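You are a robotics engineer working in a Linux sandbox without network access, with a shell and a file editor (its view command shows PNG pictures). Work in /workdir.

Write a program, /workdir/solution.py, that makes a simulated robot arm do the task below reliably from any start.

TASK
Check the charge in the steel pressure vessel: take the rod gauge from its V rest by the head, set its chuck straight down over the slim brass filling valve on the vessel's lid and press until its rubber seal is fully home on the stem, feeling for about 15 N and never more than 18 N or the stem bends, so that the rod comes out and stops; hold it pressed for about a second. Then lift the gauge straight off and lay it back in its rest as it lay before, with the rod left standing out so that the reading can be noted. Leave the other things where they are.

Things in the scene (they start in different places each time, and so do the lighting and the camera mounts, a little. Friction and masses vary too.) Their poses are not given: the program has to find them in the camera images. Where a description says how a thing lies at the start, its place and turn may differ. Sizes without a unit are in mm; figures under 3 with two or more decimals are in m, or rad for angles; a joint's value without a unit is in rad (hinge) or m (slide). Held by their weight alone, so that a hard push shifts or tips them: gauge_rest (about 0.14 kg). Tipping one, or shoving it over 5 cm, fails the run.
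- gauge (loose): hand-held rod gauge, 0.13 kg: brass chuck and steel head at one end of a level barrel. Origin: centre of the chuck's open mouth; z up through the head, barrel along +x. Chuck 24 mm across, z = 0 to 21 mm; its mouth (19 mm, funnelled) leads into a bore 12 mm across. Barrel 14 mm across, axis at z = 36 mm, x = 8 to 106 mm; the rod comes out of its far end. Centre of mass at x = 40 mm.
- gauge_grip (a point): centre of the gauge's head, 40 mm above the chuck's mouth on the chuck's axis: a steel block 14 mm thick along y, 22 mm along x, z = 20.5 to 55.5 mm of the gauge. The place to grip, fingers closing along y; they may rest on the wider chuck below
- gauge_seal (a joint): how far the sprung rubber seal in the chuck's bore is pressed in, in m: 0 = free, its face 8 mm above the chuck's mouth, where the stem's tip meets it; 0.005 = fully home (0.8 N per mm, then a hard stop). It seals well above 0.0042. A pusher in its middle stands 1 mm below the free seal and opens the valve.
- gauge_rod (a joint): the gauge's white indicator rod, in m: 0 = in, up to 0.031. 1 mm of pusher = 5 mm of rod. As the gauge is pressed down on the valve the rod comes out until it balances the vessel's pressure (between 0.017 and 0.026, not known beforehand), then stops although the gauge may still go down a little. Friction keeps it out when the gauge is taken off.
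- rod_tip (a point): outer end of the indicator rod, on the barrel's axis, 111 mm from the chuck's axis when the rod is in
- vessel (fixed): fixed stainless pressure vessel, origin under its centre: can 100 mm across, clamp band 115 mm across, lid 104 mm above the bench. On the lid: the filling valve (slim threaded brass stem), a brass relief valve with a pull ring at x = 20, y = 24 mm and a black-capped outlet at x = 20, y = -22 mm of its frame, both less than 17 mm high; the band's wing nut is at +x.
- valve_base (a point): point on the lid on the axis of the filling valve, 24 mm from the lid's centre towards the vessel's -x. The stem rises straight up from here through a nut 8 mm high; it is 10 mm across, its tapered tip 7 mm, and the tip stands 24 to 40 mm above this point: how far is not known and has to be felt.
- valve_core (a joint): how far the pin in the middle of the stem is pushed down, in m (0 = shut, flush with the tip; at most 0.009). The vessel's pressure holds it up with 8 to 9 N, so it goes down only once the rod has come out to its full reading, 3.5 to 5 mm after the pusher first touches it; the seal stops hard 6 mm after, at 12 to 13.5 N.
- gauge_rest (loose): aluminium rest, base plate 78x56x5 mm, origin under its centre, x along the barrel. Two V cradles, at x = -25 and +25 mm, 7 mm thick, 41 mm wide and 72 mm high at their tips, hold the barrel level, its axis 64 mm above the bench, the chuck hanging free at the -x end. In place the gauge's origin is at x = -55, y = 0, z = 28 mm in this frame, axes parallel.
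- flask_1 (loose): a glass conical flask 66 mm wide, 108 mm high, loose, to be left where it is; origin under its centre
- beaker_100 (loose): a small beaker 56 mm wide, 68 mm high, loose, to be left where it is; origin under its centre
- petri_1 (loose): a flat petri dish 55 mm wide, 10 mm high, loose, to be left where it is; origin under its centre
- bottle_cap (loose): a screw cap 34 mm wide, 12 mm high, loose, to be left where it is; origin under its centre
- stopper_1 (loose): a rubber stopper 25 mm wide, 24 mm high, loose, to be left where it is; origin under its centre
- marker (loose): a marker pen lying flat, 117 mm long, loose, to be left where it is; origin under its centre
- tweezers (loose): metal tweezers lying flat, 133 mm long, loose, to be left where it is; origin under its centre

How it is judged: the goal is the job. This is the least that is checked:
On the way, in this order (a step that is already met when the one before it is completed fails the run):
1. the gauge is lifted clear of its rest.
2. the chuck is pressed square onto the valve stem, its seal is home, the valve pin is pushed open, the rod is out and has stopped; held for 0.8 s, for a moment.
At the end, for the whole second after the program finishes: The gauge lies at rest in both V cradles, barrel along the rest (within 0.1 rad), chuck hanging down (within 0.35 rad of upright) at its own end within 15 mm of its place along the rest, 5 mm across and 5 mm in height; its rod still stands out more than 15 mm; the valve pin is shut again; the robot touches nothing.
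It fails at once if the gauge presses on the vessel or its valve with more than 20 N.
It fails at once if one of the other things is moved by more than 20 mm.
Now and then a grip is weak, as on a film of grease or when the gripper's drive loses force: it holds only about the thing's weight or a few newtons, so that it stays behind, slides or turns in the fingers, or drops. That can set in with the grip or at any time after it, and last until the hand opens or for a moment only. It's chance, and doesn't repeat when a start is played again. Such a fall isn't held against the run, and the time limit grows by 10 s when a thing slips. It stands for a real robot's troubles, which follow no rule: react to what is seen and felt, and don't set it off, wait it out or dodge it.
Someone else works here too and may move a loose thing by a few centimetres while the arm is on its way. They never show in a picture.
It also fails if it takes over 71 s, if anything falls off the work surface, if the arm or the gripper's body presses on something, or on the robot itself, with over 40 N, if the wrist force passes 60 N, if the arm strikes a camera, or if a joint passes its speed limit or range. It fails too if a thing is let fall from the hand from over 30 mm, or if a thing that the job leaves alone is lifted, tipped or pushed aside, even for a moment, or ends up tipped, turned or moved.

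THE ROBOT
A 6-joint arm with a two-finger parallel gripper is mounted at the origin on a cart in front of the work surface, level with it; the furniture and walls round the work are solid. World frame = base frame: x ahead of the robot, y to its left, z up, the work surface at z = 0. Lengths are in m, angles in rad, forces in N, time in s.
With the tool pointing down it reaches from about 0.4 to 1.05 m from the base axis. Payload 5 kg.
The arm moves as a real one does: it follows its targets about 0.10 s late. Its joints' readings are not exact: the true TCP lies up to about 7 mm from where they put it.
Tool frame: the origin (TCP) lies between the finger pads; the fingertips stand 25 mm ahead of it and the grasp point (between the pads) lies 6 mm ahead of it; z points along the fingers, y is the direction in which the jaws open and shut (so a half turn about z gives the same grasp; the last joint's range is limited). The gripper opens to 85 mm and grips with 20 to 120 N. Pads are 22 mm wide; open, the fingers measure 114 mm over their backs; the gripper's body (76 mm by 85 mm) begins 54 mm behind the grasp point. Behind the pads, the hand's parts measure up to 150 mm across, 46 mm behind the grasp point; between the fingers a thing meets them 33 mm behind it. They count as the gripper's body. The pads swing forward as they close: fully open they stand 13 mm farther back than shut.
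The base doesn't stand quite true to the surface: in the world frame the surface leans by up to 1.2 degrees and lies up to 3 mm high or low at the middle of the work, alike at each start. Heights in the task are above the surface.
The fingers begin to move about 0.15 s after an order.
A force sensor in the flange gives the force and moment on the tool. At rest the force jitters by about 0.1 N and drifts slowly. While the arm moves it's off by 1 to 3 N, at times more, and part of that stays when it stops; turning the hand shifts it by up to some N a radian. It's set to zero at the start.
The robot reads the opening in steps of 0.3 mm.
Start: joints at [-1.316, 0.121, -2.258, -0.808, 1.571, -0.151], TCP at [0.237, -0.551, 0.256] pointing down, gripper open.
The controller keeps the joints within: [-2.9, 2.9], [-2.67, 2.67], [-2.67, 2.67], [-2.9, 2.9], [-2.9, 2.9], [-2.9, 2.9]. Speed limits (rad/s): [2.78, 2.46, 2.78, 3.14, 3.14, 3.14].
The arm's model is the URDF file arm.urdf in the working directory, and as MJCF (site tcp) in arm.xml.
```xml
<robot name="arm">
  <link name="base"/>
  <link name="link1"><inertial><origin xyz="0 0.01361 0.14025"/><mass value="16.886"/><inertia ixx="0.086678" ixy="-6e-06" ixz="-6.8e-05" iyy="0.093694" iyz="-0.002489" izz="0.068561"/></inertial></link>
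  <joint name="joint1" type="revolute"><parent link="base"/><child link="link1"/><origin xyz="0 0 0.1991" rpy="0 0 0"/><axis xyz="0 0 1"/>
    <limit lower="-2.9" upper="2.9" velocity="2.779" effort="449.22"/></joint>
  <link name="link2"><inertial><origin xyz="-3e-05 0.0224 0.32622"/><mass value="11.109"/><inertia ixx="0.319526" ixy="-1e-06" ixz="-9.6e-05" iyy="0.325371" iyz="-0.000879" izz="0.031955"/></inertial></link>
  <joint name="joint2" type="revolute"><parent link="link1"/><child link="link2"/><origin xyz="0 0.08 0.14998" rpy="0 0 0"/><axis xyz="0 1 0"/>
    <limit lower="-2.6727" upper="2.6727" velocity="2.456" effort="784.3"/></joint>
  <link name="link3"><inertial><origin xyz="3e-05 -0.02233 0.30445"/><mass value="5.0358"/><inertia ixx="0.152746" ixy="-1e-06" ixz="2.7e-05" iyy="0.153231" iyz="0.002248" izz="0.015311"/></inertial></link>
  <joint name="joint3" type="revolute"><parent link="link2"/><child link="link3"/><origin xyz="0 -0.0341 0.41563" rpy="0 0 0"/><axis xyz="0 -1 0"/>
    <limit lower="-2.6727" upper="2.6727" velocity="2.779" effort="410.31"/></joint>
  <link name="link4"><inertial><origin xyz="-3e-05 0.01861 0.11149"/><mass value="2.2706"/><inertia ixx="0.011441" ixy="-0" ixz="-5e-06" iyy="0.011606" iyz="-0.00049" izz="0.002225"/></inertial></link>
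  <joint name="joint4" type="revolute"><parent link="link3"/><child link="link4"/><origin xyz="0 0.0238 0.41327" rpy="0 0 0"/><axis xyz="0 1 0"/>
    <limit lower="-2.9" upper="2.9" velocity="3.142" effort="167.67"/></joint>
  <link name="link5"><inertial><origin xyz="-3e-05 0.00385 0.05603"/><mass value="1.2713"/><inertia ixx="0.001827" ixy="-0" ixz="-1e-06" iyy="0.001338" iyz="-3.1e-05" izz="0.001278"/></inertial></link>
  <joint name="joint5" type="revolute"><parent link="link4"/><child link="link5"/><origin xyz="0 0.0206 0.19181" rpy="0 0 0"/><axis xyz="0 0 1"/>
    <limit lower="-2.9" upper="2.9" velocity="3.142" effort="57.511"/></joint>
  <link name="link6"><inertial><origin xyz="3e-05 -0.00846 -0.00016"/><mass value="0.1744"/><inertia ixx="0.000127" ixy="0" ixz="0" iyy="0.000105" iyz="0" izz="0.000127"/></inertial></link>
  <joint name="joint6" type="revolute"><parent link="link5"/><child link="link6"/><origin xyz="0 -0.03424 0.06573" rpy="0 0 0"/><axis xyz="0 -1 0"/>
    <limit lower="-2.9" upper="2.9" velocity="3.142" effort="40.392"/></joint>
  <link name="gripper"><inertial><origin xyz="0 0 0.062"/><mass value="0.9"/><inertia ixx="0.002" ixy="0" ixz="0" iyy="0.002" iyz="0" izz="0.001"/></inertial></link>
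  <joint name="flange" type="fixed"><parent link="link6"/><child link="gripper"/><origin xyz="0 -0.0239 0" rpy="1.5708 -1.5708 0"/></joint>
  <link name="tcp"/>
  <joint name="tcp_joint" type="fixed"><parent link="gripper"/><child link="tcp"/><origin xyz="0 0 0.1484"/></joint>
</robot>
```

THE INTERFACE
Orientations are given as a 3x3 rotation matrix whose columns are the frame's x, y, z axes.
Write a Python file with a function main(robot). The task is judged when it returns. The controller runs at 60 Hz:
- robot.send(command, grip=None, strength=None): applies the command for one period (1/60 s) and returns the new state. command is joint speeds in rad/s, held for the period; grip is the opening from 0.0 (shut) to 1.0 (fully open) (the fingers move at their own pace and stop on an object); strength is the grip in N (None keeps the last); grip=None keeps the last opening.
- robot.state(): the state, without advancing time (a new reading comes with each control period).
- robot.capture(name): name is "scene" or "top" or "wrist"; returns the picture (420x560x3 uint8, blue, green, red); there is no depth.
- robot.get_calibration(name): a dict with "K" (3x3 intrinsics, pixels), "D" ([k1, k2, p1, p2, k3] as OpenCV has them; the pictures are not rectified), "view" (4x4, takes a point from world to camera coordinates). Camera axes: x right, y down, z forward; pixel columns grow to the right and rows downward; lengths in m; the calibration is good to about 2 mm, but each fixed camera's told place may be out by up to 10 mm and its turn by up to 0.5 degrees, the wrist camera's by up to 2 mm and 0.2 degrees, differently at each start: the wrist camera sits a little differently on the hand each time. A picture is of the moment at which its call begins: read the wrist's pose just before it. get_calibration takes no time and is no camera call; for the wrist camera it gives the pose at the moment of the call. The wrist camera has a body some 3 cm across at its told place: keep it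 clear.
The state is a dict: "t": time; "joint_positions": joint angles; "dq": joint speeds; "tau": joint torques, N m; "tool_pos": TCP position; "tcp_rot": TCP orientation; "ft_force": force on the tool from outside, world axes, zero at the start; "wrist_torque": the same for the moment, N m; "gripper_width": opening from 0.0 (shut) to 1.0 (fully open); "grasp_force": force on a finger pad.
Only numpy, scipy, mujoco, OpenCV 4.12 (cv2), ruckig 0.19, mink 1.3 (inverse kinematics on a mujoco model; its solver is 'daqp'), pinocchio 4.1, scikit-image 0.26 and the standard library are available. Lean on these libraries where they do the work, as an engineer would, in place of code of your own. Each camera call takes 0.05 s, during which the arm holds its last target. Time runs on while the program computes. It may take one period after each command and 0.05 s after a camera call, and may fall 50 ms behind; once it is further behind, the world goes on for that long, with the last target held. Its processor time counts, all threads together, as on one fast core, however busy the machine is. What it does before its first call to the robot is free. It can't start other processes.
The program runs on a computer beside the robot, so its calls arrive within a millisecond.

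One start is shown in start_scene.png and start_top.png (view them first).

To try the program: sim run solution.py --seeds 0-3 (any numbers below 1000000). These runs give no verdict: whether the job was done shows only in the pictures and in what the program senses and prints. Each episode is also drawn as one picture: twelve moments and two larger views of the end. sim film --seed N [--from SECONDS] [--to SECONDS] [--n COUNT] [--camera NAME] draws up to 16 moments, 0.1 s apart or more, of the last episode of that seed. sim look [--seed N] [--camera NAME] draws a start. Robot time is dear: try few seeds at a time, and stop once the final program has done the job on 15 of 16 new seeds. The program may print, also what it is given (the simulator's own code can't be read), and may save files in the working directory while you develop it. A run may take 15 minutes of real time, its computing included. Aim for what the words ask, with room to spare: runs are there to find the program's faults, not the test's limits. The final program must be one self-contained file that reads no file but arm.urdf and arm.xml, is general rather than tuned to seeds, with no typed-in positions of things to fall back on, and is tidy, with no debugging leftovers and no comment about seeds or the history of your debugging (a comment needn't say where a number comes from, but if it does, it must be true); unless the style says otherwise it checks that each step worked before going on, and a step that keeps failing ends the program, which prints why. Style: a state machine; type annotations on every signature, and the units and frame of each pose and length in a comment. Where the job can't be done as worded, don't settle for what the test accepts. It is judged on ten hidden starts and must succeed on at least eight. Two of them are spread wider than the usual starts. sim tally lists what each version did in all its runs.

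View /workdir/start_scene.png

View /workdir/start_top.png

```bash
cd /workdir; ls -la; cat arm.xml; sim --help; nproc; python --version
```

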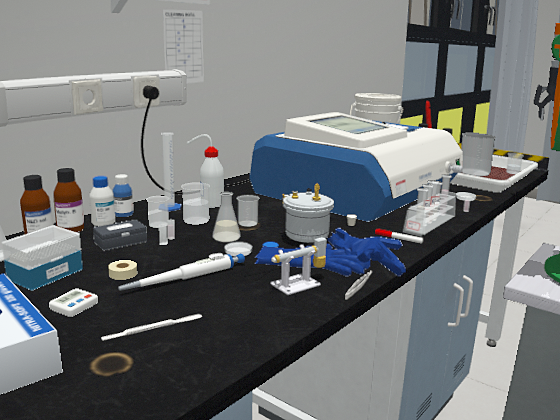

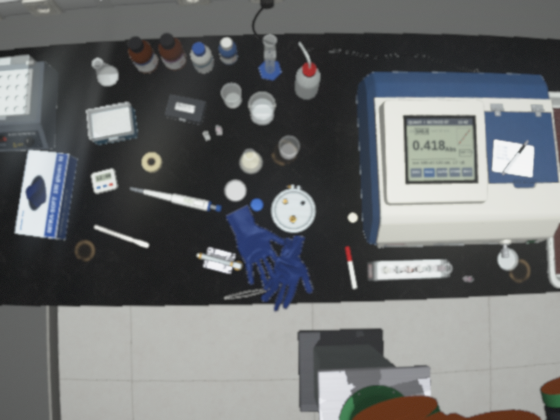

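```text
total 636
drwxr-xr-x  3 agent agent   4096 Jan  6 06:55 .
drwxr-xr-x 23 root  root    4096 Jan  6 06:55 ..
-rw-r--r--  1 agent agent   3063 Jan  1  1970 arm.urdf
-rw-r--r--  1 agent agent   2095 Jan  1  1970 arm.xml
drwxr-xr-x  2 agent agent   4096 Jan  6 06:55 pics
-rw-r--r--  1 agent agent 361531 Jan  1  1970 start_scene.png
-rw-r--r--  1 agent agent 265193 Jan  1  1970 start_top.png
<mujoco model="arm">
  <compiler angle="radian" eulerseq="XYZ"/>
  <worldbody>
    <body name="link1" pos="0 0 0.1991" euler="0 0 0">
      <joint name="joint1" axis="0 0 1" range="-2.9 2.9" armature="20.9"/>
      <inertial pos="0 0.01361 0.14025" mass="16.886" fullinertia="0.086678 0.093694 0.068561 -6e-06 -6.8e-05 -0.002489"/>
      <body name="link2" pos="0 0.08 0.14998" euler="0 0 0">
        <joint name="joint2" axis="0 1 0" range="-2.6727 2.6727" armature="64"/>
        <inertial pos="-3e-05 0.0224 0.32622" mass="11.109" fullinertia="0.319526 0.325371 0.031955 -1e-06 -9.6e-05 -0.000879"/>
        <body name="link3" pos="0 -0.0341 0.41563" euler="0 0 0">
          <joint name="joint3" axis="0 -1 0" range="-2.6727 2.6727" armature="19.4"/>
          <inertial pos="3e-05 -0.02233 0.30445" mass="5.0358" fullinertia="0.152746 0.153231 0.015311 -1e-06 2.7e-05 0.002248"/>
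          <body name="link4" pos="0 0.0238 0.41327" euler="0 0 0">
            <joint name="joint4" axis="0 1 0" range="-2.9 2.9" armature="2.44"/>
            <inertial pos="-3e-05 0.01861 0.11149" mass="2.2706" fullinertia="0.011441 0.011606 0.002225 -0 -5e-06 -0.00049"/>
            <body name="link5" pos="0 0.0206 0.19181" euler="0 0 0">
              <joint name="joint5" axis="0 0 1" range="-2.9 2.9" armature="0.493"/>
              <inertial pos="-3e-05 0.00385 0.05603" mass="1.2713" fullinertia="0.001827 0.001338 0.001278 -0 -1e-06 -3.1e-05"/>
              <body name="link6" pos="0 -0.03424 0.06573" euler="0 0 0">
                <joint name="joint6" axis="0 -1 0" range="-2.9 2.9" armature="0.334"/>
                <inertial pos="3e-05 -0.00846 -0.00016" mass="0.1744" fullinertia="0.000127 0.000105 0.000127 0 0 0"/>
                <body name="gripper" pos="0 -0.0239 0" euler="1.5708 -1.5708 0">
                  <inertial pos="0 0 0.062" mass="0.9" diaginertia="0.002 0.002 0.001"/>
                  <site name="tcp" pos="0 0 0.1484"/>
                </body>
              </body>
            </body>
          </body>
        </body>
      </body>
    </body>
  </worldbody>
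</mujoco>usage: sim [-h] {run,look,film,tally} ...

positional arguments:
  {run,look,film,tally}

options:
  -h, --help            show this help message and exit
4
Python 3.13.15
```

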